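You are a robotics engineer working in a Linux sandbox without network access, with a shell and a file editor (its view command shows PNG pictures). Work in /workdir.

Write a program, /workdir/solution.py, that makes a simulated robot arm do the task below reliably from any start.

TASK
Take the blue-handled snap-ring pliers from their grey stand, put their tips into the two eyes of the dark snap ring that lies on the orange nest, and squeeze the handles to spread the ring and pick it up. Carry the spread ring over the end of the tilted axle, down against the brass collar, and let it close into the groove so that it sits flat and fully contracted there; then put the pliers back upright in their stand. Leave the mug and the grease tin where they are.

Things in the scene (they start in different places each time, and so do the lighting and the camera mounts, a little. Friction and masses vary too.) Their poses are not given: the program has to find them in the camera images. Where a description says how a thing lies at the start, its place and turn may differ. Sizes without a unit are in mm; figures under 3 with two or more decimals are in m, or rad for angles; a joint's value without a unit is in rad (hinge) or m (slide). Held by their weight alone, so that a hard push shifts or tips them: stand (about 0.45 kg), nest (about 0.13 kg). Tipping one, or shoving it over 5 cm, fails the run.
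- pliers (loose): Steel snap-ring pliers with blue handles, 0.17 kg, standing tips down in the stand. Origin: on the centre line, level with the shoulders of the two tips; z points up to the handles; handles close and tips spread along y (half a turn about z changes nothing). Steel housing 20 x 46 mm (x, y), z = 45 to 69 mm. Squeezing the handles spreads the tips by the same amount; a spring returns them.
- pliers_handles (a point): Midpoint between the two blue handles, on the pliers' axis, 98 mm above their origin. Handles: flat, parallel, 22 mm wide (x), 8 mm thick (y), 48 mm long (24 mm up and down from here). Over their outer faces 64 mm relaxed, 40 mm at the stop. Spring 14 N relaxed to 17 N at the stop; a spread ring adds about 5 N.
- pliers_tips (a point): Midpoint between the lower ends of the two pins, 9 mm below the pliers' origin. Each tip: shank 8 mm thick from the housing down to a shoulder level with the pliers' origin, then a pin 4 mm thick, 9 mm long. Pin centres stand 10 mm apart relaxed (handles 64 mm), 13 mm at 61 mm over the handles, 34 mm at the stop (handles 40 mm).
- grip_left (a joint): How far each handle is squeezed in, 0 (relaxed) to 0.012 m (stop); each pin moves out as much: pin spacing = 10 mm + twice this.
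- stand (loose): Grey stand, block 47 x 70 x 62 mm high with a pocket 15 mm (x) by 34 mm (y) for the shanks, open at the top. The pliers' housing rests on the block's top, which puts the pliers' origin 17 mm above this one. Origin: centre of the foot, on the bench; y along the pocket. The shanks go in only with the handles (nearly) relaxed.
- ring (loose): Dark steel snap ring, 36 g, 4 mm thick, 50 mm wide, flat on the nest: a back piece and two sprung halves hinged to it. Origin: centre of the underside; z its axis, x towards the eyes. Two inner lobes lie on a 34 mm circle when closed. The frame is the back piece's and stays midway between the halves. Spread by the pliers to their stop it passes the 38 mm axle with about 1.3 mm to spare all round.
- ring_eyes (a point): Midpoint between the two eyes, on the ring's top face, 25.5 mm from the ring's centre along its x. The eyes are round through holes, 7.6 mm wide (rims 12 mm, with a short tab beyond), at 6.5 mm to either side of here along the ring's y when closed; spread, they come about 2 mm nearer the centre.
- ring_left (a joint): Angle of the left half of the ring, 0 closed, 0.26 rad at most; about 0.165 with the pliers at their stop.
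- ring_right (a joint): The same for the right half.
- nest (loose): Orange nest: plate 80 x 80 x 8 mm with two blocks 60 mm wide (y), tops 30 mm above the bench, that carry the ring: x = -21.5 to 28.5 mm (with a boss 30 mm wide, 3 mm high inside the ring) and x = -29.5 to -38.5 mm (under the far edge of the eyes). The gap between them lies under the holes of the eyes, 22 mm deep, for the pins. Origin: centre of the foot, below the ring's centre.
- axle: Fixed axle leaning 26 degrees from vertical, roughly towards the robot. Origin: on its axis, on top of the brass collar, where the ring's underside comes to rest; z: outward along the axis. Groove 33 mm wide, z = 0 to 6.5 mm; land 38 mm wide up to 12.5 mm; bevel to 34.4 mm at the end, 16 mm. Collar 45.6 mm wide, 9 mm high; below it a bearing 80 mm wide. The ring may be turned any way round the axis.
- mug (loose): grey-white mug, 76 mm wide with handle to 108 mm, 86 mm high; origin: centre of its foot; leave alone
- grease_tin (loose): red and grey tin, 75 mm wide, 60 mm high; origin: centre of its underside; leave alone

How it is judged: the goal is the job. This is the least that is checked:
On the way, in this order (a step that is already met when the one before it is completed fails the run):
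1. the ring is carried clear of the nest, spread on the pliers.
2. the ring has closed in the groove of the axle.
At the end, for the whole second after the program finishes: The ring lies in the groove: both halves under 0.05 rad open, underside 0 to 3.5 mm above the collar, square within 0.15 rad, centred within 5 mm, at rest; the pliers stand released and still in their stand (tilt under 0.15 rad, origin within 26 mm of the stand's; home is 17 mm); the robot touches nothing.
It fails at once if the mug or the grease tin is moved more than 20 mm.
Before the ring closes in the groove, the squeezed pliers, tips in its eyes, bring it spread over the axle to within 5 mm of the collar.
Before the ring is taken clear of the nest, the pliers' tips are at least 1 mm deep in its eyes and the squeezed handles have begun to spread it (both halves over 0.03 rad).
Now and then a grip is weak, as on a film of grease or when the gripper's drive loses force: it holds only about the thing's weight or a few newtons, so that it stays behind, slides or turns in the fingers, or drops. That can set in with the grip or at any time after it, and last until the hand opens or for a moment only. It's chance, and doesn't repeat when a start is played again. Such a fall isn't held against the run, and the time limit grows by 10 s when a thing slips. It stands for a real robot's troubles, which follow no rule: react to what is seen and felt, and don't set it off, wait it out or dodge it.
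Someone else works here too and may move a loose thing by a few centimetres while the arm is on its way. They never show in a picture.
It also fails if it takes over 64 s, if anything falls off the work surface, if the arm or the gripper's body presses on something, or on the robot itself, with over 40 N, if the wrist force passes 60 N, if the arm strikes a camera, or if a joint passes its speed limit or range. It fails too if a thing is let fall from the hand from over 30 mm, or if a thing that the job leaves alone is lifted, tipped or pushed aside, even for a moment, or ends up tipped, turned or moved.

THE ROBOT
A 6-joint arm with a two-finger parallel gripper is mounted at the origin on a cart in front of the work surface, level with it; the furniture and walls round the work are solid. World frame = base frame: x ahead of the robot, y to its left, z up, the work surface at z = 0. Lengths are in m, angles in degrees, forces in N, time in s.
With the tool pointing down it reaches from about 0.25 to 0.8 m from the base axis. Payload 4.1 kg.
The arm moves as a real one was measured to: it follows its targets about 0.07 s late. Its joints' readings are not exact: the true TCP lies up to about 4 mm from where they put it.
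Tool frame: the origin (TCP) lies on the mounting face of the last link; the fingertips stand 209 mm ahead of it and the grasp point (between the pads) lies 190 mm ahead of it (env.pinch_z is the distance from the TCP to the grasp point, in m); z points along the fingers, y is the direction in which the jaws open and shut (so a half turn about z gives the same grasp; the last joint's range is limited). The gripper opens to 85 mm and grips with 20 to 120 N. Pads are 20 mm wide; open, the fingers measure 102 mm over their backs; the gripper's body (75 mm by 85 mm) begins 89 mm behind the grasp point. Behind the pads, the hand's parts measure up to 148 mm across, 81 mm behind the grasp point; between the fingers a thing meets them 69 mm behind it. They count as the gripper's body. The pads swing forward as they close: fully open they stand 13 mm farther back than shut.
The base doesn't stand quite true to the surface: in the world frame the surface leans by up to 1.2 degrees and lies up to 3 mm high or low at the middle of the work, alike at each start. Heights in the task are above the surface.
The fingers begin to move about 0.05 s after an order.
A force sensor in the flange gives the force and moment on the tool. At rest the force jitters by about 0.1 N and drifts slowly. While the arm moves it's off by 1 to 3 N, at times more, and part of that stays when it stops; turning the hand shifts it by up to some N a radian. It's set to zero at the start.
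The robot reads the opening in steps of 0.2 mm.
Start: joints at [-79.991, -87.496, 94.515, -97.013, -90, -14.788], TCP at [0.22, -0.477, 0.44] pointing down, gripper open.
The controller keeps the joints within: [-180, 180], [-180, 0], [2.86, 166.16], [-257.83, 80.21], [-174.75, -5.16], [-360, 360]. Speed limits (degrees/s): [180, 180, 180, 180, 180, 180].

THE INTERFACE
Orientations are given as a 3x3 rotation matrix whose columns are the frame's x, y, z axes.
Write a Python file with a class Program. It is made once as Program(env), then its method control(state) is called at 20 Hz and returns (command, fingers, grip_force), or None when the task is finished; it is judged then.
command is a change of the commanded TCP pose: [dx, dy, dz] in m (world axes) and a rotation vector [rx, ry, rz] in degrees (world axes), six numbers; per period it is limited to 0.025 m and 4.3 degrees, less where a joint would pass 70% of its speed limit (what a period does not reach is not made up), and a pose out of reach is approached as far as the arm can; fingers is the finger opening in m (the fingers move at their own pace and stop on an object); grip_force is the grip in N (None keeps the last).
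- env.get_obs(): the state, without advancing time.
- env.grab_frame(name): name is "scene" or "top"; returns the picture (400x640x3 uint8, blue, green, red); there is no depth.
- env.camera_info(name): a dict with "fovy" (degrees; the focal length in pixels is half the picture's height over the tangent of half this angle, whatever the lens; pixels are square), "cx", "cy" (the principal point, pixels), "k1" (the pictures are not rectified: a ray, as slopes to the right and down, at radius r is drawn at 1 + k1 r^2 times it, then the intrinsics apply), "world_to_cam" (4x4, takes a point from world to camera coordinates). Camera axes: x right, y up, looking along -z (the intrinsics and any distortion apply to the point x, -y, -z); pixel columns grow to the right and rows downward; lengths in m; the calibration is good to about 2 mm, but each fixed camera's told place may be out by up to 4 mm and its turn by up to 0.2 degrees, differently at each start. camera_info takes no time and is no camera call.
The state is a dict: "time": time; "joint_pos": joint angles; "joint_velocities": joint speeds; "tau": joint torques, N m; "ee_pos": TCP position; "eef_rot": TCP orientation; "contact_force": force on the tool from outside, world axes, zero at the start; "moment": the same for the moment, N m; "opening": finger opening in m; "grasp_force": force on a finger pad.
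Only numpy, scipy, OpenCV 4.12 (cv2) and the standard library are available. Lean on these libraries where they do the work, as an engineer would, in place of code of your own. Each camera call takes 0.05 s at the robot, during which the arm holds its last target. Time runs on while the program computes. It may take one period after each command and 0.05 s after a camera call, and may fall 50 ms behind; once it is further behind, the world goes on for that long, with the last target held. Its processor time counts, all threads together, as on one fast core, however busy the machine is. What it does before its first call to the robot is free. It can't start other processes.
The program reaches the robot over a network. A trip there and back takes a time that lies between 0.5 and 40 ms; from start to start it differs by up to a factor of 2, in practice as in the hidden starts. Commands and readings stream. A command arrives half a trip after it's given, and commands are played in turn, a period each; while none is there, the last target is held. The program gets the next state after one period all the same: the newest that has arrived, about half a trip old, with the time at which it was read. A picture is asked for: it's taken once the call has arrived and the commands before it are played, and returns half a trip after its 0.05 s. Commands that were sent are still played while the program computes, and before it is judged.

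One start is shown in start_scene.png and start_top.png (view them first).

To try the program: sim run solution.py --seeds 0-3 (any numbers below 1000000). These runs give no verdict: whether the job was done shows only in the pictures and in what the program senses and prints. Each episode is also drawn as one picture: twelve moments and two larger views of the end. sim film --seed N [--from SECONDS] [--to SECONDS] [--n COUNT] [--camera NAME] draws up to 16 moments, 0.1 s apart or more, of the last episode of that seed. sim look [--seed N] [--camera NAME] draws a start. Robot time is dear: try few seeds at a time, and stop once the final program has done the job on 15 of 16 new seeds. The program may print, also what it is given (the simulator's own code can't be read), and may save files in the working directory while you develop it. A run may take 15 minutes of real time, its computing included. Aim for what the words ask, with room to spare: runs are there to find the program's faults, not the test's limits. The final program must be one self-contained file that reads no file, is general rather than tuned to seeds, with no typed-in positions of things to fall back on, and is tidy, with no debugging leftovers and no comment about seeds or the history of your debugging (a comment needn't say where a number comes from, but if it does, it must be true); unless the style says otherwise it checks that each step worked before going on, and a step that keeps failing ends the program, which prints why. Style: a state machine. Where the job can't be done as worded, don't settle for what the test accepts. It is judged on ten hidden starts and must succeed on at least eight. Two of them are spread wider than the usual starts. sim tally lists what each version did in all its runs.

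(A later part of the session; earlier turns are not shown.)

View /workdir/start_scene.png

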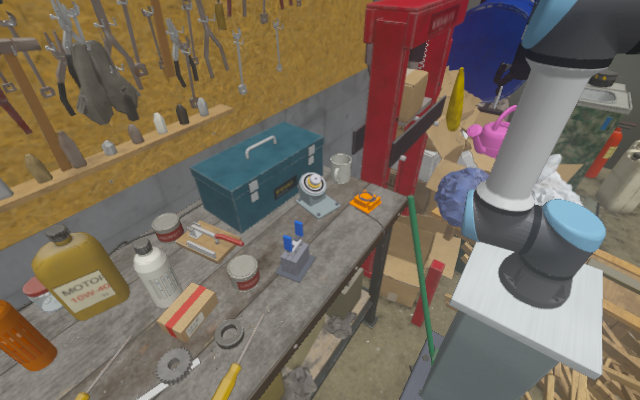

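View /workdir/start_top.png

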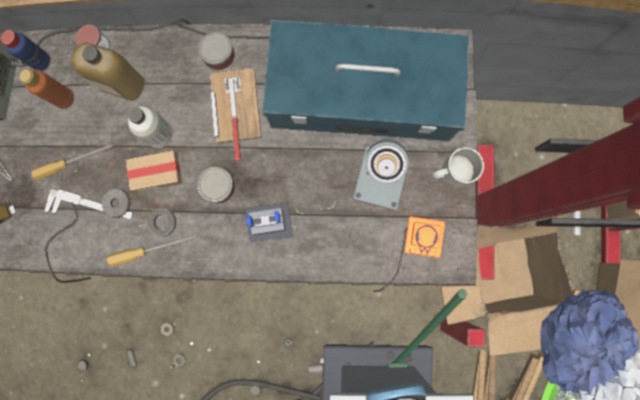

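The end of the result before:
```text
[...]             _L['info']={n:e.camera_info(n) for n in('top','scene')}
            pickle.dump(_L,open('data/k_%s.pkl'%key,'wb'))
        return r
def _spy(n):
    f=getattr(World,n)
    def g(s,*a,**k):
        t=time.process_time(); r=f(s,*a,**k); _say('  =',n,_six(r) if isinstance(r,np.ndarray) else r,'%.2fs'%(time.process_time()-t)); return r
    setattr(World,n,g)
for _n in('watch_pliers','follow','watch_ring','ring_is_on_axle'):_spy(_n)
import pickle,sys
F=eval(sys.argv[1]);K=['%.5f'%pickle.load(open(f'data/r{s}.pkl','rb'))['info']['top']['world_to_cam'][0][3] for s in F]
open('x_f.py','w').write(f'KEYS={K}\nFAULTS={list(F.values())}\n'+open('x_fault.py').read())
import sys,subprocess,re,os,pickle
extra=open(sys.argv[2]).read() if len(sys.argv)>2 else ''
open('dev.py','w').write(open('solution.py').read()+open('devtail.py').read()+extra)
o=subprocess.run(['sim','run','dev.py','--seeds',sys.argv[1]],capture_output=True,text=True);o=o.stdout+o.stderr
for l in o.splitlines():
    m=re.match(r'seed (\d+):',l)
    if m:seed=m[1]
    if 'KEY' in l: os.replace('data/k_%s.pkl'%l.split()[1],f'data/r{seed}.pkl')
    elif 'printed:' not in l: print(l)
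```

```bash
cd /workdir && cat x_fault.py; head -2 x_f.py; cat show.py; python3 show.py 8 b | cut -c1-170; python3 show.py 13 b | cut -c1-170; sim tally | tail -30
```

View /workdir/pics/film_54_13.png

```text
# injected faults, one per start (development only)
_F=dict(zip(KEYS,FAULTS)); _T={}
def _hook(s,st,r):
    key='%.5f'%s.world.env.camera_info('top')['world_to_cam'][0][3]; kind,tag,after,n,w=_F[key]; b=s.world.belief
    if kind=='moved':
        for t,name,M in(('approach_pliers','stand',shift(25,-30)@turn(Z,.2)),('inspect_pliers','nest',shift(-30,25)@turn(Z,-.2)),('release_ring','stand',shift(-35,-20)@turn(Z,-.15))):
            if _S['tag']==t and t not in _T: _T[t]=1; b.nominal[name]=b.nominal[name]@M; _say('  = INJECT',name,'-')
        return r
    if _S['tag']==tag: _T.setdefault('i',len(_L['log']))
    k=len(_L['log'])-_T.get('i',1e9)-after
    if k==0:_say('  = INJECT',kind,'-')
    if kind=='grip':
        if k==0: b.nominal['grip']=shift(z=7)@turn(Y,w*DEG)@b.nominal['grip']
        if n and s.slips==1 and 2 not in _T: _T[2]=1; b.nominal['grip']=shift(z=4)@turn(Y,8*DEG)@b.nominal['grip']
    elif 0<=k<n: return r[0],w*1e-3,r[2]
    return r
KEYS=['0.15347', '0.17444', '0.18961', '0.15011']
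FAULTS=[('grip', 'inspect_ring', 15, 1, 14), ('ringdrop', 'inspect_ring', 22, 12, 59.9), ('ringdrop', 'inspect_ring', 1, 12, 59.9), ('slip', 'take_pliers', 36, 1, 65.5)]
import sys,pickle,cv2,numpy as np
np.set_printoptions(precision=2,suppress=True,linewidth=200)
L=pickle.load(open(f'data/r{sys.argv[1]}.pkl','rb'));m=sys.argv[2]
if m=='t':print('\n'.join(L['txt']))
if m=='s':print('\n'.join(l for l in L['txt'] if ('fit#' not in l or 'GATED' in l) and 'search' not in l))
if m=='f':
    for tag,st,c,w in L['log']:
        if float(sys.argv[3])<=st['time']<=float(sys.argv[4]):print(tag[:9],'%.2f'%st['time'],st['ee_pos']*1e3,np.round(st['contact_force'],1),st['moment'],'%.1f %.1f %.1f'%(w,st['opening']*1e3,st['grasp_force']))
if m=='i':
    T=[]
    for k,(tag,a,b) in enumerate(L['tiles']):
        if k<int(sys.argv[3]) or (len(sys.argv)>4 and k>int(sys.argv[4])):continue
        im=np.hstack([a,b]);s=min(480/im.shape[1],300/im.shape[0]);im=cv2.resize(im,None,fx=s,fy=s,interpolation=cv2.INTER_CUBIC)[:300,:480]
        o=np.zeros((300,480,3),np.uint8);o[:im.shape[0],:im.shape[1]]=im;cv2.putText(o,f'{k} {tag}',(3,14),0,.5,(0,255,0));T.append(o)
    T+=[T[0]*0]*(-len(T)%4);cv2.imwrite('pics/z.png',np.vstack([np.hstack(T[i:i+4]) for i in range(0,len(T),4)]))
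if m=='b':
    import re
    o=[]
    for l in L['txt']:
        w=l.split()
        if 'STATE' in l:o.append(f'{w[2]}@{w[0]}')
        elif 'ADV' in l:o.append('('+w[2][0]+' '+' '.join(re.sub(r'[\[\]]',' ',l).split()[3:6])+')') if w[2]=='True' else 0
        elif 'GATED' in l:o.append('GATED'+w[1])
        elif ' = ' in l and w[3] not in('None','0','True'):o.append('<<'+' '.join(w[2:-1])[:60]+'>>')
        elif 'END' in l:o.append('\n   '+l)
    print(sys.argv[1],':',' '.join(o))
8 : survey@0.0 approach_pliers@0.8 reach_for_pliers@4.1 take_pliers@5.3 inspect_pliers@7.2 approach_ring@8.9 enter_eyes@11.4 (T 26.32 0.02 3.39) spread_ring@14.1 inspect_
13 : survey@0.0 approach_pliers@0.8 reach_for_pliers@3.7 take_pliers@4.9 inspect_pliers@6.8 approach_ring@8.5 enter_eyes@10.9 (T 26.41 0.07 4.11) spread_ring@13.6 inspect
version 1, grab.py: 8 runs, on seeds 0-7; peak wrist force 0 N, highest fall 0 mm, largest shift of a thing to be left alone 0 mm
version 2, exp1.py: 1 runs, on seeds 2; peak wrist force 11 N, highest fall 0 mm, largest shift of a thing to be left alone 0 mm
version 3, dev.py: 1 runs, on seeds 2; peak wrist force 4 N, highest fall 0 mm, largest shift of a thing to be left alone 0 mm
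version 4, dev.py: 3 runs, on seeds 0-2; peak wrist force 7 N, highest fall 0 mm, largest shift of a thing to be left alone 0 mm
version 5, dev.py: 1 runs, on seeds 2; peak wrist force 3 N, highest fall 0 mm, largest shift of a thing to be left alone 0 mm
version 6, dev.py: 2 runs, on seeds 2,5; peak wrist force 4 N, highest fall 0 mm, largest shift of a thing to be left alone 0 mm
version 7, dev.py: 6 runs, on seeds 0-5; peak wrist force 9 N, highest fall 1 mm, largest shift of a thing to be left alone 0 mm
version 8, dev.py: 18 runs, on seeds 1-2,5-20; peak wrist force 10 N, highest fall 0 mm, largest shift of a thing to be left alone 0 mm
version 9, dev.py: 5 runs, on seeds 1-2,5-6,14; peak wrist force 9 N, highest fall 54 mm, largest shift of a thing to be left alone 0 mm
version 10, dev.py: 5 runs, on seeds 2,7-8,12,14; peak wrist force 61 N, highest fall 710 mm, largest shift of a thing to be left alone 0 mm
version 11, dev.py: 4 runs, on seeds 7-8,12-13; peak wrist force 21 N, highest fall 79 mm, largest shift of a thing to be left alone 0 mm
The program as it stands hasn't run.
```

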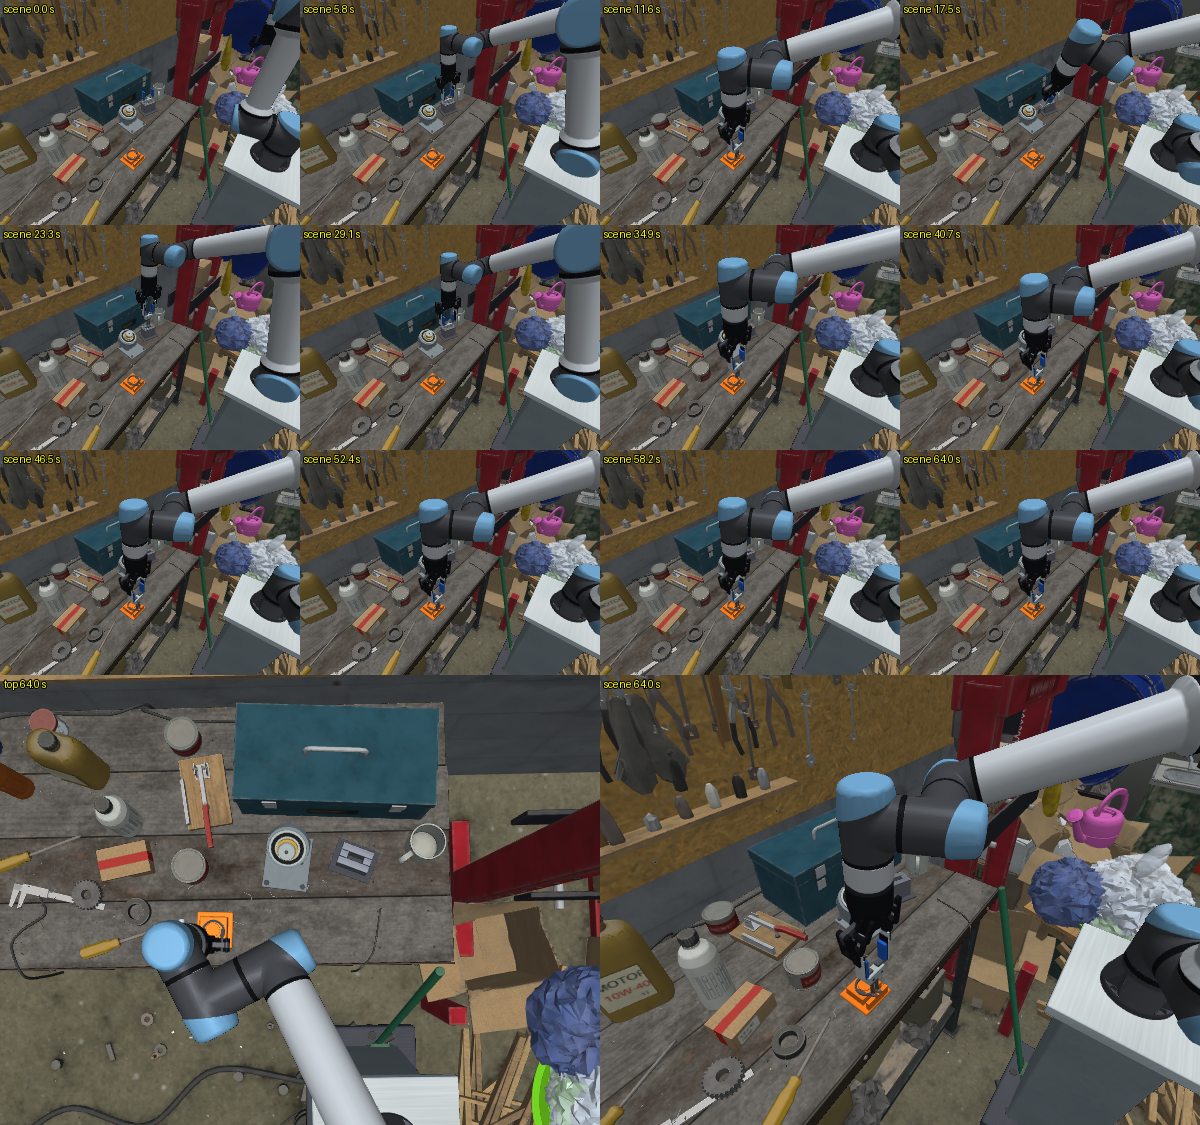

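```bash
cd /workdir && python3 show.py 13 t | cut -c1-230 | awk '$1>13' | head -90; python3 show.py 8 s | cut -c1-200| awk '$1>13' | head -60
python3 - <<'E'
import pickle,cv2,numpy as np
rows=[]
for s in (13,8):
    L=pickle.load(open(f'data/r{s}.pkl','rb'))
    p0=L['pics'][0][2]; p=[p for p in L['pics'] if p[0]=='search_bench'][0][2]
    rows.append(np.hstack([cv2.resize(p['top'][120:330,150:480],None,fx=3,fy=3,interpolation=cv2.INTER_CUBIC),cv2.resize(p['scene'][160:370,180:420],None,fx=3,fy=3,interpolation=cv2.INTER_CUBIC)]))
cv2.imwrite('pics/z.png',np.vstack(rows))
E
```

View /workdir/pics/z.png

```text
 13.6   ADV True [26.41  0.07  4.11  0.   -0.    0.  ] | [0.11] -> [0.01] 
 13.6 STATE spread_ring grip[ -1.27  -0.05 -95.55   0.03   0.06   0.  ]
 14.8 STATE inspect_ring grip[ -1.27  -0.05 -95.55   0.03   0.06   0.  ] hang[ 0.   0.  -4.2  0.   0.   0. ]
 14.8   = INJECT ringdrop -
 16.4    fit#17 top [-0.24 -0.44 -0.02 -0.09 -0.17] sd [0.15 0.3  0.08 0.08 0.16] mis [5.58] 0.03s -> [ 0.17  0.29 -0.    0.04  0.13] 
 16.4    fit#18 scn [ 0.6   0.25 -0.22 -0.27 -0.35] sd [0.18 0.22 0.15 0.14 0.18] mis [5.1] 0.04s -> [-0.56 -0.23  0.17  0.17  0.29] 
 16.4   = watch_pliers 0 0.72s
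 16.4    fit#19 top [1.02 0.35 1.84] sd [0.44 0.83 1.94] mis [4.1] 0.02s -> [-0.44 -0.21 -1.29] 
 16.4    fit#20 scn [ 0.64  0.66 -5.2 ] sd [1.41 1.3  4.09] mis [27.23] 0.02s -> [-0.59 -0.51  5.03] 
 16.4   = watch_ring False 0.63s
 16.4 STATE search_bench grip[ -1.25  -0.04 -95.82   0.09  -0.03  -0.03] hang[  0.75   0.38  -3.96   0.02 -20.91  -0.24]
 20.2    search 123.4 [-72.08 207.4    0.  ] 177 0.00s
 20.2    search 123.4 [-72.08 207.4    0.  ] 177 0.00s
 20.2    fit#21 scn [-0.07 -0.03  0.01  3.09 -1.26  0.25] sd [0.1  0.09 0.16 0.12 0.11 0.4 ] mis [9.48] 0.04s -> [ 0.07  0.03 -0.01 -3.09  1.26 -0.25] GATED
 20.2    fit#22 scn [-0.04 -0.07  0.02  3.11 -1.27 -0.28] sd [0.09 0.08 0.15 0.12 0.09 0.34] mis [9.21] 0.07s -> [ 0.34 -0.18 -0.02 -0.37  0.19  0.04] 
 20.2   = follow 0.5152695092177456 0.17s
 20.2    fit#23 top [-0.01  0.72  0.17  0.77 -3.79 -0.67] sd [0.1  0.12 0.14 0.11 0.15 0.39] mis [7.57] 0.04s -> [ 0.04 -0.27 -0.08 -0.    0.07  0.01] 
 20.2 STATE park_pliers grip[ -1.24  -0.04 -95.81   0.09  -0.03  -0.03] hang[  0.76   0.37  -3.95   0.02 -20.9   -0.24]
 22.4    fit#24 scn [ 0.03  0.05  0.02  0.05 -0.08] sd [0.11 0.32 0.17 0.12 0.38] mis [8.77] 0.02s -> [-0.03 -0.03 -0.02 -0.02  0.07] 
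 22.4   = watch_pliers 0 0.21s
 22.4    search -10.5 [  74.58 -102.67   -0.  ] 158 0.02s
 22.4    search -9.7 [  76.58 -102.67   -0.  ] 158 0.01s
 22.4    fit#25 scn [ 0.02 -0.4  -0.15] sd [0.12 0.08 0.33] mis [3.49] 0.01s -> [-0.01  0.27  0.1 ] 
 22.4   = follow 0 0.02s
 24.4   ADV False [ 0.12  0.06 63.81  0.01 -0.03  0.  ]
 25.5   ADV False [ 0.22  0.09 20.74  0.01 -0.04  0.  ]
 26.3   ADV True [ 0.05  0.04 17.22  0.   -0.    0.  ]
 26.3 STATE let_go grip[ -1.24  -0.04 -95.78   0.09  -0.04  -0.03] hang[  0.76   0.37  -3.95   0.02 -20.9   -0.24]
 28.0 STATE reach_for_pliers grip[ -1.24  -0.04 -95.78   0.09  -0.04  -0.03] hang[  0.76   0.37  -3.95   0.02 -20.9   -0.24]
 28.0    search 87.6 [  74.43 -102.47   -0.  ] 158 0.00s
 28.0    search 87.6 [  74.43 -102.47   -0.  ] 158 0.00s
 28.0    fit#26 scn [ 0.05 -0.33  0.08 -0.19  0.16 -0.09] sd [0.16 0.11 0.43 0.1  0.09 0.37] mis [6.1] 0.03s -> [-0.04  0.24 -0.07  0.01 -0.02  0.  ] 
 28.0   = follow 0 0.06s
 28.0    fit#27 scn [ 0.13 -0.32] sd [0.11 0.29] mis [9.82] 0.01s -> [-0.11  0.28] 
 29.2 STATE take_pliers grip[ -1.27  -0.05 -95.72   0.09  -0.04  -0.03] hang[  0.76   0.37  -3.95   0.02 -20.9   -0.24] -> [-0. -0.] 
 31.2    fit#28 scn [-0.06  0.01 -0.    0.02 -0.17] sd [0.09 0.27 0.14 0.11 0.31] mis [7.91] 0.03s -> [ 0.06 -0.01 -0.02  0.01  0.13] 
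 31.2   = watch_pliers 0 0.26s
 31.2 STATE inspect_pliers grip[  0.02   0.   -94.97  -0.    -0.06   0.  ] hang[  0.76   0.37  -3.95   0.02 -20.9   -0.24]
 32.9    fit#29 top [-0.19  0.38 -0.12 -0.59  0.  ] sd [0.04 0.17 0.05 0.06 0.14] mis [4.83] 0.04s -> [ 0.15 -0.32  0.01  0.04  0.01] 
 32.9    fit#30 scn [ 0.56 -0.09  0.03 -0.21 -0.19] sd [0.19 0.19 0.31 0.23 0.21] mis [5.78] 0.03s -> [-0.48  0.04  0.02  0.1   0.15] 
 32.9   = watch_pliers 0 0.61s
 32.9 STATE approach_ring grip[  0.6   -0.05 -94.73   0.03  -0.1    0.  ] hang[  0.76   0.38  -3.95   0.02 -20.9   -0.24]
 35.3    fit#31 scn [ 0.19  0.17  0.12  0.08 -0.01] sd [0.1  0.19 0.08 0.08 0.12] mis [7.46] 0.02s -> [-0.13 -0.12 -0.04 -0.03  0.01] 
 35.3   = watch_pliers 0 0.26s
 35.3    search 118.0 [-72.38 207.45  -0.01] 178 0.00s
 35.3    search 119.1 [-72.38 207.45  -0.01] -179 0.00s
 35.3    fit#32 scn [-0.08  0.25 -0.11 -0.46  0.22  0.63] sd [0.1  0.09 0.16 0.13 0.11 0.37] mis [8.91] 0.04s -> [-0.01 -0.11  0.08  0.18 -0.06 -0.32] 
 35.3   = follow 0 0.07s
 35.3 STATE enter_eyes grip[  0.62  -0.04 -94.73   0.02  -0.1   -0.  ] hang[  0.76   0.38  -3.95   0.02 -20.9   -0.24]
 37.4   ADV True [26.32  0.04  8.93  0.   -0.    0.  ]
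 38.7   ADV True [28.33  0.02 12.76  0.   -0.   -0.  ]
 39.9   ADV True [24.34  0.01 12.82  0.   -0.    0.  ]
 41.1   ADV True [27.34  1.75 12.76  0.   -0.    0.  ]
 41.5 STATE approach_ring grip[  0.62  -0.04 -94.73   0.02  -0.1   -0.  ] hang[  0.76   0.38  -3.95   0.02 -20.9   -0.24]
 42.2    fit#33 scn [ 0.05  0.07 -0.01 -0.03 -0.02] sd [0.09 0.18 0.08 0.08 0.11] mis [7.3] 0.03s -> [-0.05 -0.07  0.01  0.02  0.02] 
 42.2   = watch_pliers 0 0.31s
 42.2    search 116.8 [-72.21 207.43  -0.  ] 178 0.00s
 42.2    search 118.5 [-72.21 207.43  -0.  ] -179 0.00s
 42.2    fit#34 scn [ 0.03  0.08 -0.03 -0.2   0.03  0.4 ] sd [0.1  0.09 0.15 0.13 0.1  0.37] mis [8.74] 0.03s -> [-0.02 -0.04  0.02  0.05  0.   -0.11] 
 42.2   = follow 0 0.06s
 42.2 STATE enter_eyes grip[  0.63  -0.05 -94.75   0.03  -0.11  -0.  ] hang[  0.76   0.38  -3.95   0.02 -20.9   -0.24]
 43.8   ADV True [25.29 -1.72 12.48  0.    0.    0.  ]
 45.5   ADV True [25.51  1.65  8.88 -0.   -0.    0.  ]
 47.3   ADV True [27.31 -1.68  8.92  0.    0.    0.  ]
 48.5   ADV True [30.33  0.02 12.9   0.    0.    0.  ]
 49.0 STATE approach_ring grip[  0.63  -0.05 -94.75   0.03  -0.11  -0.  ] hang[  0.76   0.38  -3.95   0.02 -20.9   -0.24]
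 49.6    fit#35 scn [ 0.1   0.04 -0.02 -0.03 -0.07] sd [0.1  0.2  0.08 0.09 0.12] mis [7.79] 0.02s -> [-0.09 -0.04  0.01  0.02  0.06] 
 49.6   = watch_pliers 0 0.26s
 49.6    search 116.6 [-72.17 207.4   -0.  ] 178 0.00s
 49.6    search 118.4 [-72.17 207.4   -0.  ] -179 0.00s
 49.6    fit#36 scn [ 0.02  0.04 -0.05 -0.05  0.    0.08] sd [0.1  0.09 0.15 0.13 0.1  0.38] mis [8.72] 0.02s -> [-0.01 -0.02  0.03  0.01  0.   -0.02] 
 49.6   = follow 0 0.06s
 49.6 STATE enter_eyes grip[  0.64  -0.05 -94.77   0.03  -0.14  -0.  ] hang[  0.76   0.38  -3.95   0.02 -20.9   -0.24]
 51.2   ADV True [22.84  2.02 12.85  0.   -0.    0.  ]
 52.4   ADV True [28.32 -3.43 12.83  0.    0.    0.  ]
 53.7   ADV True [26.34  4.01 12.85  0.   -0.    0.  ]
 54.9   ADV True [24.33 -3.44 12.76  0.   -0.    0.  ]
 55.4 STATE approach_ring grip[  0.64  -0.05 -94.77   0.03  -0.14  -0.  ] hang[  0.76   0.38  -3.95   0.02 -20.9   -0.24]
 56.0    fit#37 scn [ 0.09 -0.    0.06 -0.03 -0.04] sd [0.1  0.19 0.08 0.09 0.12] mis [7.66] 0.02s -> [-0.08  0.   -0.03  0.01  0.04] 
 56.0   = watch_pliers 0 0.29s
 56.0    search 117.6 [-72.16 207.39  -0.  ] 178 0.00s
 56.0    search 119.3 [-72.16 207.39  -0.  ] -179 0.00s
 56.0    fit#38 scn [ 0.01  0.03 -0.03 -0.01  0.    0.01] sd [0.1  0.09 0.15 0.13 0.1  0.36] mis [8.76] 0.03s -> [-0.   -0.02  0.02  0.    0.   -0.  ] 
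 56.0   = follow 0 0.06s
 56.0 STATE enter_eyes grip[  0.66  -0.05 -94.78   0.03  -0.15  -0.  ] hang[  0.76   0.38  -3.95   0.02 -20.9   -0.24]
 57.6   ADV True [29.77  2.02 12.87  0.   -0.    0.  ]
 58.9   ADV True [22.34  0.02 12.87  0.   -0.    0.  ]
 60.2   ADV True [29.82 -1.95 12.86  0.   -0.    0.  ]
 61.4   ADV True [24.34  3.47 12.85  0.   -0.    0.  ]
 61.9 STATE approach_ring grip[  0.66  -0.05 -94.78   0.03  -0.15  -0.  ] hang[  0.76   0.38  -3.95   0.02 -20.9   -0.24]
 14.1   ADV True [26.32  0.02  3.39  0.    0.    0.  ] | [-0.61] -> [-0.1] 
 14.1 STATE spread_ring grip[ -0.54  -0.01 -94.81   0.01  -0.06   0.  ]
 15.3 STATE inspect_ring grip[ -0.54  -0.01 -94.81   0.01  -0.06   0.  ] hang[ 0.   0.  -4.2  0.   0.   0. ]
 16.4   = INJECT ringdrop -
 17.1   = watch_pliers 0 0.67s
 17.1   = watch_ring False 0.62s
 20.6   = follow 0 0.05s
 20.6 STATE park_pliers grip[ -0.39  -0.03 -95.06   0.02  -0.2   -0.  ] hang[-0.64  0.05 -4.76 -0.   -2.5  -0.03]
 23.4   = watch_pliers 0 0.28s
 23.4   = follow 0 0.03s
 25.4   ADV False [ 0.11  0.09 63.8   0.01 -0.03  0.  ]
 26.6   ADV False [ 0.22  0.16 20.73  0.02 -0.04 -0.  ]
 27.3   ADV True [ 0.08  0.08 17.01  0.   -0.01  0.  ]
 27.3 STATE let_go grip[ -0.32  -0.02 -95.03   0.02  -0.29  -0.01] hang[-0.66  0.05 -4.75 -0.   -2.49 -0.03]
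 29.1 STATE reach_for_pliers grip[ -0.32  -0.02 -95.03   0.02  -0.29  -0.01] hang[-0.66  0.05 -4.75 -0.   -2.49 -0.03]
 29.1   = follow 0 0.07s
 30.4 STATE take_pliers grip[ -0.33  -0.03 -95.07   0.02  -0.29  -0.01] hang[-0.66  0.05 -4.76 -0.   -2.49 -0.03] -> [-0. -0.] 
 32.3   = watch_pliers 0 0.26s
 32.3 STATE inspect_pliers grip[  0.3   -0.01 -95.07   0.01  -0.21   0.  ] hang[-0.66  0.06 -4.75 -0.   -2.48 -0.04]
 33.9   = watch_pliers 0 0.53s
 33.9 STATE approach_ring grip[  0.66  -0.05 -94.78   0.03  -0.15  -0.  ] hang[-0.66  0.05 -4.75 -0.   -2.48 -0.03]
 36.4   = watch_pliers 0 0.25s
 36.4 STATE enter_eyes grip[  0.55  -0.05 -94.8    0.03  -0.13   0.  ] hang[-0.66  0.06 -4.75 -0.   -2.47 -0.04]
 37.8   ADV True [26.37  0.   13.62 -0.   -0.01  0.  ] | [0.82] -> [0.26] 
 38.9   ADV True [28.39 -0.04 13.1  -0.   -0.01  0.  ]
 40.0   ADV True [24.51 -0.32 13.09 -0.01 -0.02  0.  ]
 41.2   ADV True [27.39  1.69 13.1  -0.   -0.01  0.  ]
 41.6 STATE approach_ring grip[  0.56  -0.04 -94.94   0.02  -0.13   0.  ] hang[-0.66  0.05 -4.75 -0.   -2.48 -0.03]
 42.2   = watch_pliers 0 0.29s
 42.2 STATE enter_eyes grip[  0.76  -0.04 -94.93   0.02  -0.26   0.  ] hang[-0.66  0.05 -4.75 -0.   -2.49 -0.03]
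 43.7   ADV True [25.38 -1.71 13.18  0.   -0.01  0.  ]
 44.8   ADV True [25.43  1.69 13.16 -0.   -0.01  0.  ]
 46.0   ADV True [27.38 -1.74 13.14  0.   -0.01  0.  ]
 47.2   ADV True [30.39 -0.03 12.74 -0.   -0.01  0.  ]
 47.6 STATE approach_ring grip[  0.76  -0.04 -94.93   0.02  -0.26   0.  ] hang[-0.66  0.05 -4.75 -0.   -2.49 -0.03]
 48.3   = watch_pliers 0 0.25s
 48.3 STATE enter_eyes grip[  0.94  -0.03 -94.9    0.02  -0.41  -0.  ] hang[-0.67  0.05 -4.76 -0.   -2.49 -0.03]
 49.5   ADV True [22.32  2.   16.87  0.01  0.08  0.01]
 51.0   ADV True [28.52 -3.35 10.76  0.   -0.01 -0.  ] | [1.76] -> [0.86] 
 51.0 STATE spread_ring grip[  0.96   0.   -95.31   0.01  -0.43  -0.  ] hang[-0.66  0.04 -4.76 -0.   -2.5  -0.03]
 52.2 STATE inspect_ring grip[  0.96   0.   -95.31   0.01  -0.43  -0.  ] hang[ 0.   0.  -9.2  0.   0.   0. ]
 53.3    fit#33 top [-0.08  0.3   0.27 -2.11 -1.62] sd [0.39 0.56 0.16 0.2  0.39] mis [10.89] 0.04s -> [ 0.08 -0.3  -0.27  2.11  1.62] GATED
 53.3   = watch_pliers 10.594223360373556 1.34s
 53.3   = watch_ring False 0.61s
 57.1    fit#38 scn [ -0.     0.02  -0.02   3.83   3.99 -14.1 ] sd [0.18 0.14 0.43 1.37 0.74 3.57] mis [13.86] 0.04s -> [ 0.   -0.02  0.02 -3.83 -3.99 14.1 ] GATED
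 57.1   = follow 0.45136159795747843 0.21s
 57.1 STATE park_pliers grip[  7.88  -0.02 -93.69   0.07  -4.08  -0.03] hang[-0.62  0.3  -9.2  -0.02 -0.79 -0.19]
 60.0   = watch_pliers 0 0.32s
 60.0   = follow 0 0.02s
```

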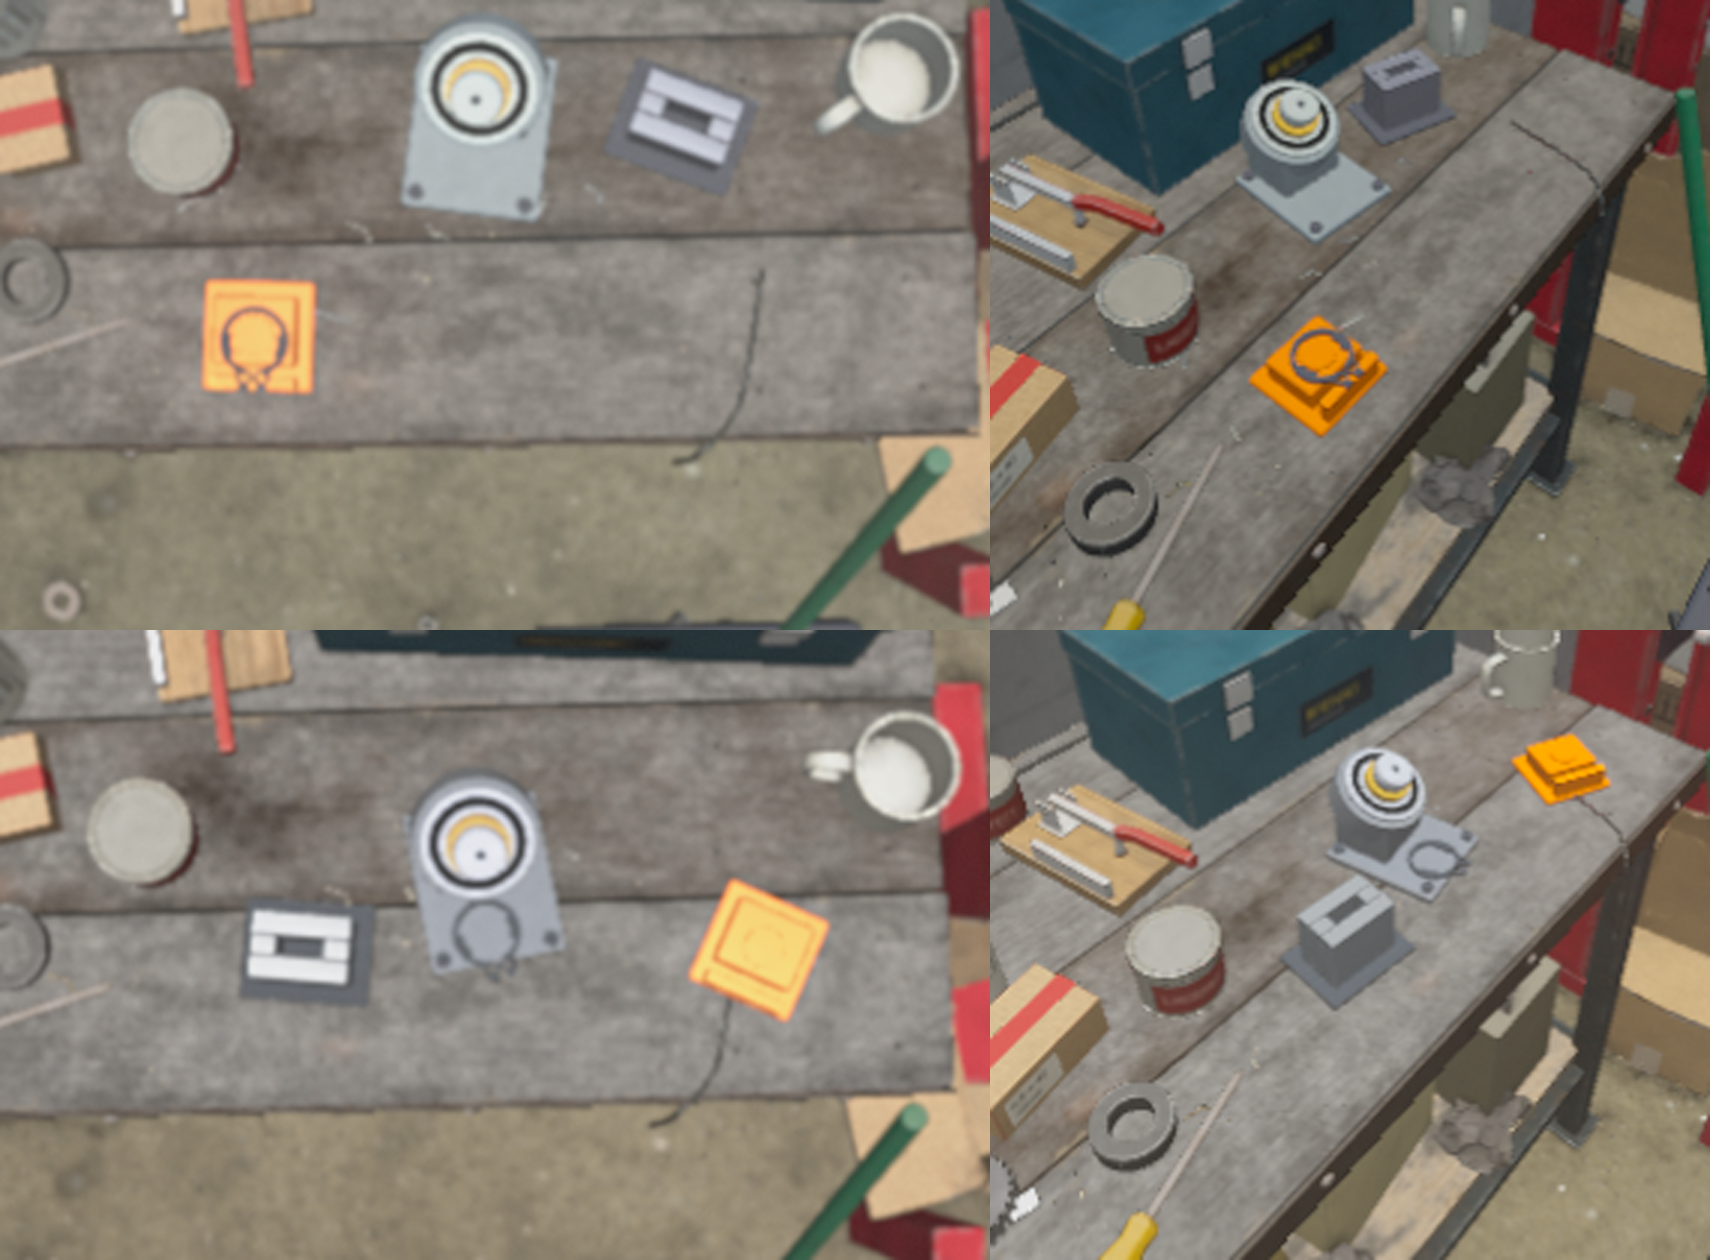

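```bash
cd /workdir && cp solution.py sol_v11.py && cat ed.py && python3 - <<'E'
s=open('solution.py').read()
def r(a,b):
    global s
    assert s.count(a)==1,(s.count(a),a); s=s.replace(a,b)
r('''

def axle_end(frame):
    return [disc("land", 11, 19, (6.5, 12.5), frame),
            disc("bevel", 11.1, 19, (12.5, AXLE_LENGTH), frame, taper=17.2 / 19),
            spot("centre hole", 11.2, 3.5, frame @ shift(z=AXLE_LENGTH), 8)]


''','')
r('''               *axle_end(AXLE_ON_MOUNT)])
AXLE_END = Shape(axle_end(SAME))
''','''               disc("land", 11, 19, (6.5, 12.5), AXLE_ON_MOUNT),
               disc("bevel", 11.1, 19, (12.5, AXLE_LENGTH), AXLE_ON_MOUNT, taper=17.2 / 19),
               spot("centre hole", 11.2, 3.5, AXLE_ON_MOUNT @ shift(z=AXLE_LENGTH), 8)])
''')
r('''        self.ring_on_nest = True
        self.belief = belief''','''        self.ring_on_nest, self.ring_disturbed = True, False
        self.belief = belief''')
r('''        """Find the ring anew, on the nest or flat on the bench."""
        self.follow_nest()
''','''        """Find the ring anew, on the nest or lying flat elsewhere."""
        self.ring_disturbed = True
        self.follow_empty_nest()
''')
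r('''            self.place_ring(play=2)
            self.learn(self.sight("top", self.nest_bodies()))
            return
''','''            self.place_ring(play=3)
            self.learn(self.sight("top", self.nest_bodies(), blurs=WIDE_BLURS))
            return
''')
r('''        self.belief.reset("ring", found, doubt((5, 5, 0.3), (0, 0, 10)))
        self.learn(self.sight("top", [Body(ring_shape(0), self.lying_ring, 2, [Z])], on_backdrop=True))
''','''        self.belief.reset("ring", found @ shift(z=4), doubt((5, 5, 6), (0, 0, 10)))
        body = Body(ring_shape(0), self.lying_ring, 2, [Z])
        for view in VIEWS:
            self.learn(self.sight(view, [body], on_backdrop=True, blurs=WIDE_BLURS))
''')
r('blurs=(2, 1.2, 0.7, 0.4)','blurs=WIDE_BLURS')
r('''Sighting = namedtuple("Sighting", "residual noise misfit")
''','''Sighting = namedtuple("Sighting", "residual noise misfit")
WIDE_BLURS = (2, 1.2, 0.7, 0.4)  # for a fit that may start a few pixels out
''')
r('''    def bare_pin(self):
        """How much of a fully entered pin stays above the lying ring."""
        return 0 if self.world.ring_on_nest else PIN_LENGTH - RING_THICKNESS

''','')
r('''            if touched and shoulders < self.bare_pin() + 2:
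                world.feel_height(world.held_pliers, world.lying_ring, RING_THICKNESS + self.bare_pin())
''','''            # Once the ring has left its place, what lies under the eyes may stop the pins.
            self.depth = PIN_LENGTH if world.ring_disturbed and shoulders > 2.5 else RING_THICKNESS
            if touched and RING_THICKNESS + shoulders < self.depth + 2:
                world.feel_height(world.held_pliers, world.lying_ring, self.depth)
''')
r('world.note_pickup(RING_THICKNESS + self.bare_pin() + 0.2)','world.note_pickup(self.depth + 0.2)')
r('''        self.tries = self.slips = 0

    def control''','''        self.tries = self.slips = 0
        self.depth = RING_THICKNESS  # from the shoulders of the entered tips to the ring's underside

    def control''')
r('''self.holding and state["grasp_force"] < 0.5:''','self.holding and self.arm.is_empty():')
r('''        self.wrenches = deque(maxlen=4)
''','''        self.wrenches, self.pad_forces = deque(maxlen=4), deque(maxlen=4)
''')
r('''state["moment"]])
''','''state["moment"]])
        self.pad_forces.append(state["grasp_force"])
''')
r('''        return self.state["grasp_force"] > 5
''','''        """Whether the fingers press about as hard as the handles' spring asks."""
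        return self.pad_forces[-1] > 10

    def is_empty(self):
        """Held handles would push the fingers apart, however weak the drive."""
        return np.mean(self.pad_forces) < 1 and self.opening < RELAXED - 2
''')
r('''    def after_slip_with_ring''','''    def needs_new_grip(self, *views):
        return self.pliers_slipped(*views) or not self.arm.grips()

    def after_slip_with_ring''')
r('self.park_pliers if self.pliers_slipped("scene")','self.park_pliers if self.needs_new_grip("scene")')
r('self.park_pliers if self.pliers_slipped(*VIEWS)','self.park_pliers if self.needs_new_grip(*VIEWS)')
r('''        if self.pliers_slipped("scene"):
            return self.park_pliers''','''        if self.needs_new_grip("scene"):
            return self.park_pliers''')
open('solution.py','w').write(s)
E
grep -n -B3 -A3 'MOUNT = Shape' solution.py
python3 - <<'E'
import pickle,numpy as np
for s in (9,10,11,15,16,17,18,19,20):
    L=pickle.load(open(f'/workdir/data/r{s}.pkl','rb'))
    f=[st['grasp_force'] for t,st,_,w in L['log'] if t in('inspect_pliers','approach_ring')]
    g=[round(st['grasp_force'],1) for t,st,_,w in L['log'] if t=='take_pliers'][15:22]
    print(s,round(min(f),1),round(max(f),1),np.array(g))
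E
python3 mk.py "{8:('ringdrop','inspect_ring',22,12,59.9),13:('ringdrop','inspect_ring',1,12,59.9)}" && python3 go.py 8,13 x_f.py; python3 show.py 8 b; python3 show.py 13 b
```

```text
def edit(*pairs,f='solution.py'):
    s=open(f).read()
    for a,b in zip(pairs[::2],pairs[1::2]):
        assert s.count(a)==1,(s.count(a),a)
        s=s.replace(a,b)
    open(f,'w').write(s)
def between(a,b,new,f='solution.py'):
    s=open(f).read();i=s.index(a);j=s.index(b,i) if b else len(s)
    open(f,'w').write(s[:i]+new+s[j:])
247-
248-AXLE_ON_MOUNT = shift(z=88) @ turn(Y, 26 * DEG)
249-BEARING_FACE = AXLE_ON_MOUNT @ shift(z=-8.7)
250:MOUNT = Shape([box("plate", 0, (-41, 75), (-49.3, 49.3), (5, 10)),
251-               *(disc("bolt", 1, 5.9, (10, 13.6), shift(x, y), 8) for x in (-33, 67) for y in (-40, 40)),
252-               box("post", 2, (-40.5, 17.5), (-33.5, 33.5), (10, 57)),
253-               disc("housing", 3, 46.2, (-19, -15.6), AXLE_ON_MOUNT),
9 14.3 14.3 [14.1 14.3 14.3 14.3 14.3 14.3 14.3]
10 14.3 14.3 [14.1 14.3 14.3 14.3 14.3 14.3 14.3]
11 14.3 14.3 [14.1 14.3 14.3 14.3 14.3 14.3 14.3]
15 14.3 14.3 [14.1 14.3 14.3 14.3 14.3 14.3 14.3]
16 14.3 14.3 [14.1 14.3 14.3 14.3 14.3 14.3 14.3]
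17 14.3 14.3 [14.1 14.3 14.3 14.3 14.3 14.3 14.3]
18 14.3 14.3 [14.1 14.3 14.3 14.3 14.3 14.3 14.3]
19 14.3 14.3 [14.1 14.3 14.3 14.3 14.3 14.3 14.3]
20 14.3 14.3 [14.1 14.3 14.3 14.3 14.3 14.3 14.3]
seed 8: stopped at 26.22 s: the arm or the gripper's body pressed on something with over 40 N (26.22 s, 2.76 s of it while the program computed)
  peaks (forces smoothed over 0.04 s; joint_speed as a share of its limit): {'wrist_N': 16.62, 'joint_speed': 0.7}
seed 13: stopped at 64.00 s: out of time (64.0 s, 9.13 s of it while the program computed)
  peaks (forces smoothed over 0.04 s; joint_speed as a share of its limit): {'wrist_N': 25.05, 'joint_speed': 0.55}
seed 8 drawn, picture: /workdir/pics/film_56_8.png
seed 13 drawn, picture: /workdir/pics/film_56_13.png
2 run
8 : survey@0.0 approach_pliers@0.6 reach_for_pliers@4.0 take_pliers@5.1 inspect_pliers@7.1 approach_ring@8.8 enter_eyes@11.2 (T 26.32 0.02 3.37) spread_ring@13.9 inspect_ring@15.1 <<INJECT ringdrop>> seat_ring@20.2 (T -0.09 0. -1.66) release_ring@23.8
13 : survey@0.0 approach_pliers@0.7 reach_for_pliers@3.6 take_pliers@4.8 inspect_pliers@6.7 approach_ring@8.4 enter_eyes@10.8 (T 26.44 0.08 4.14) spread_ring@13.5 inspect_ring@14.7 <<INJECT ringdrop>> <<watch_ring False>> search_bench@16.3 park_pliers@19.9 (T 0.06 0.04 17.18) let_go@26.0 reach_for_pliers@27.8 take_pliers@29.0 inspect_pliers@30.9 approach_ring@32.7 enter_eyes@35.2 (T 24.7 -1.31 3.48) spread_ring@38.3 inspect_ring@39.5 GATEDfit#32 <<watch_pliers 17.679475836323995>> inspect_ring@41.1 seat_ring@45.5 inspect_ring@52.1 <<watch_pliers 10.362056328047926>> GATEDfit#48 return_ring@53.3 <<watch_pliers 18.86180738993806>> <<follow 9.981120057256502>> return_ring@55.9 (T 283.35 -222. 34.88) leave_ring@60.4
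```

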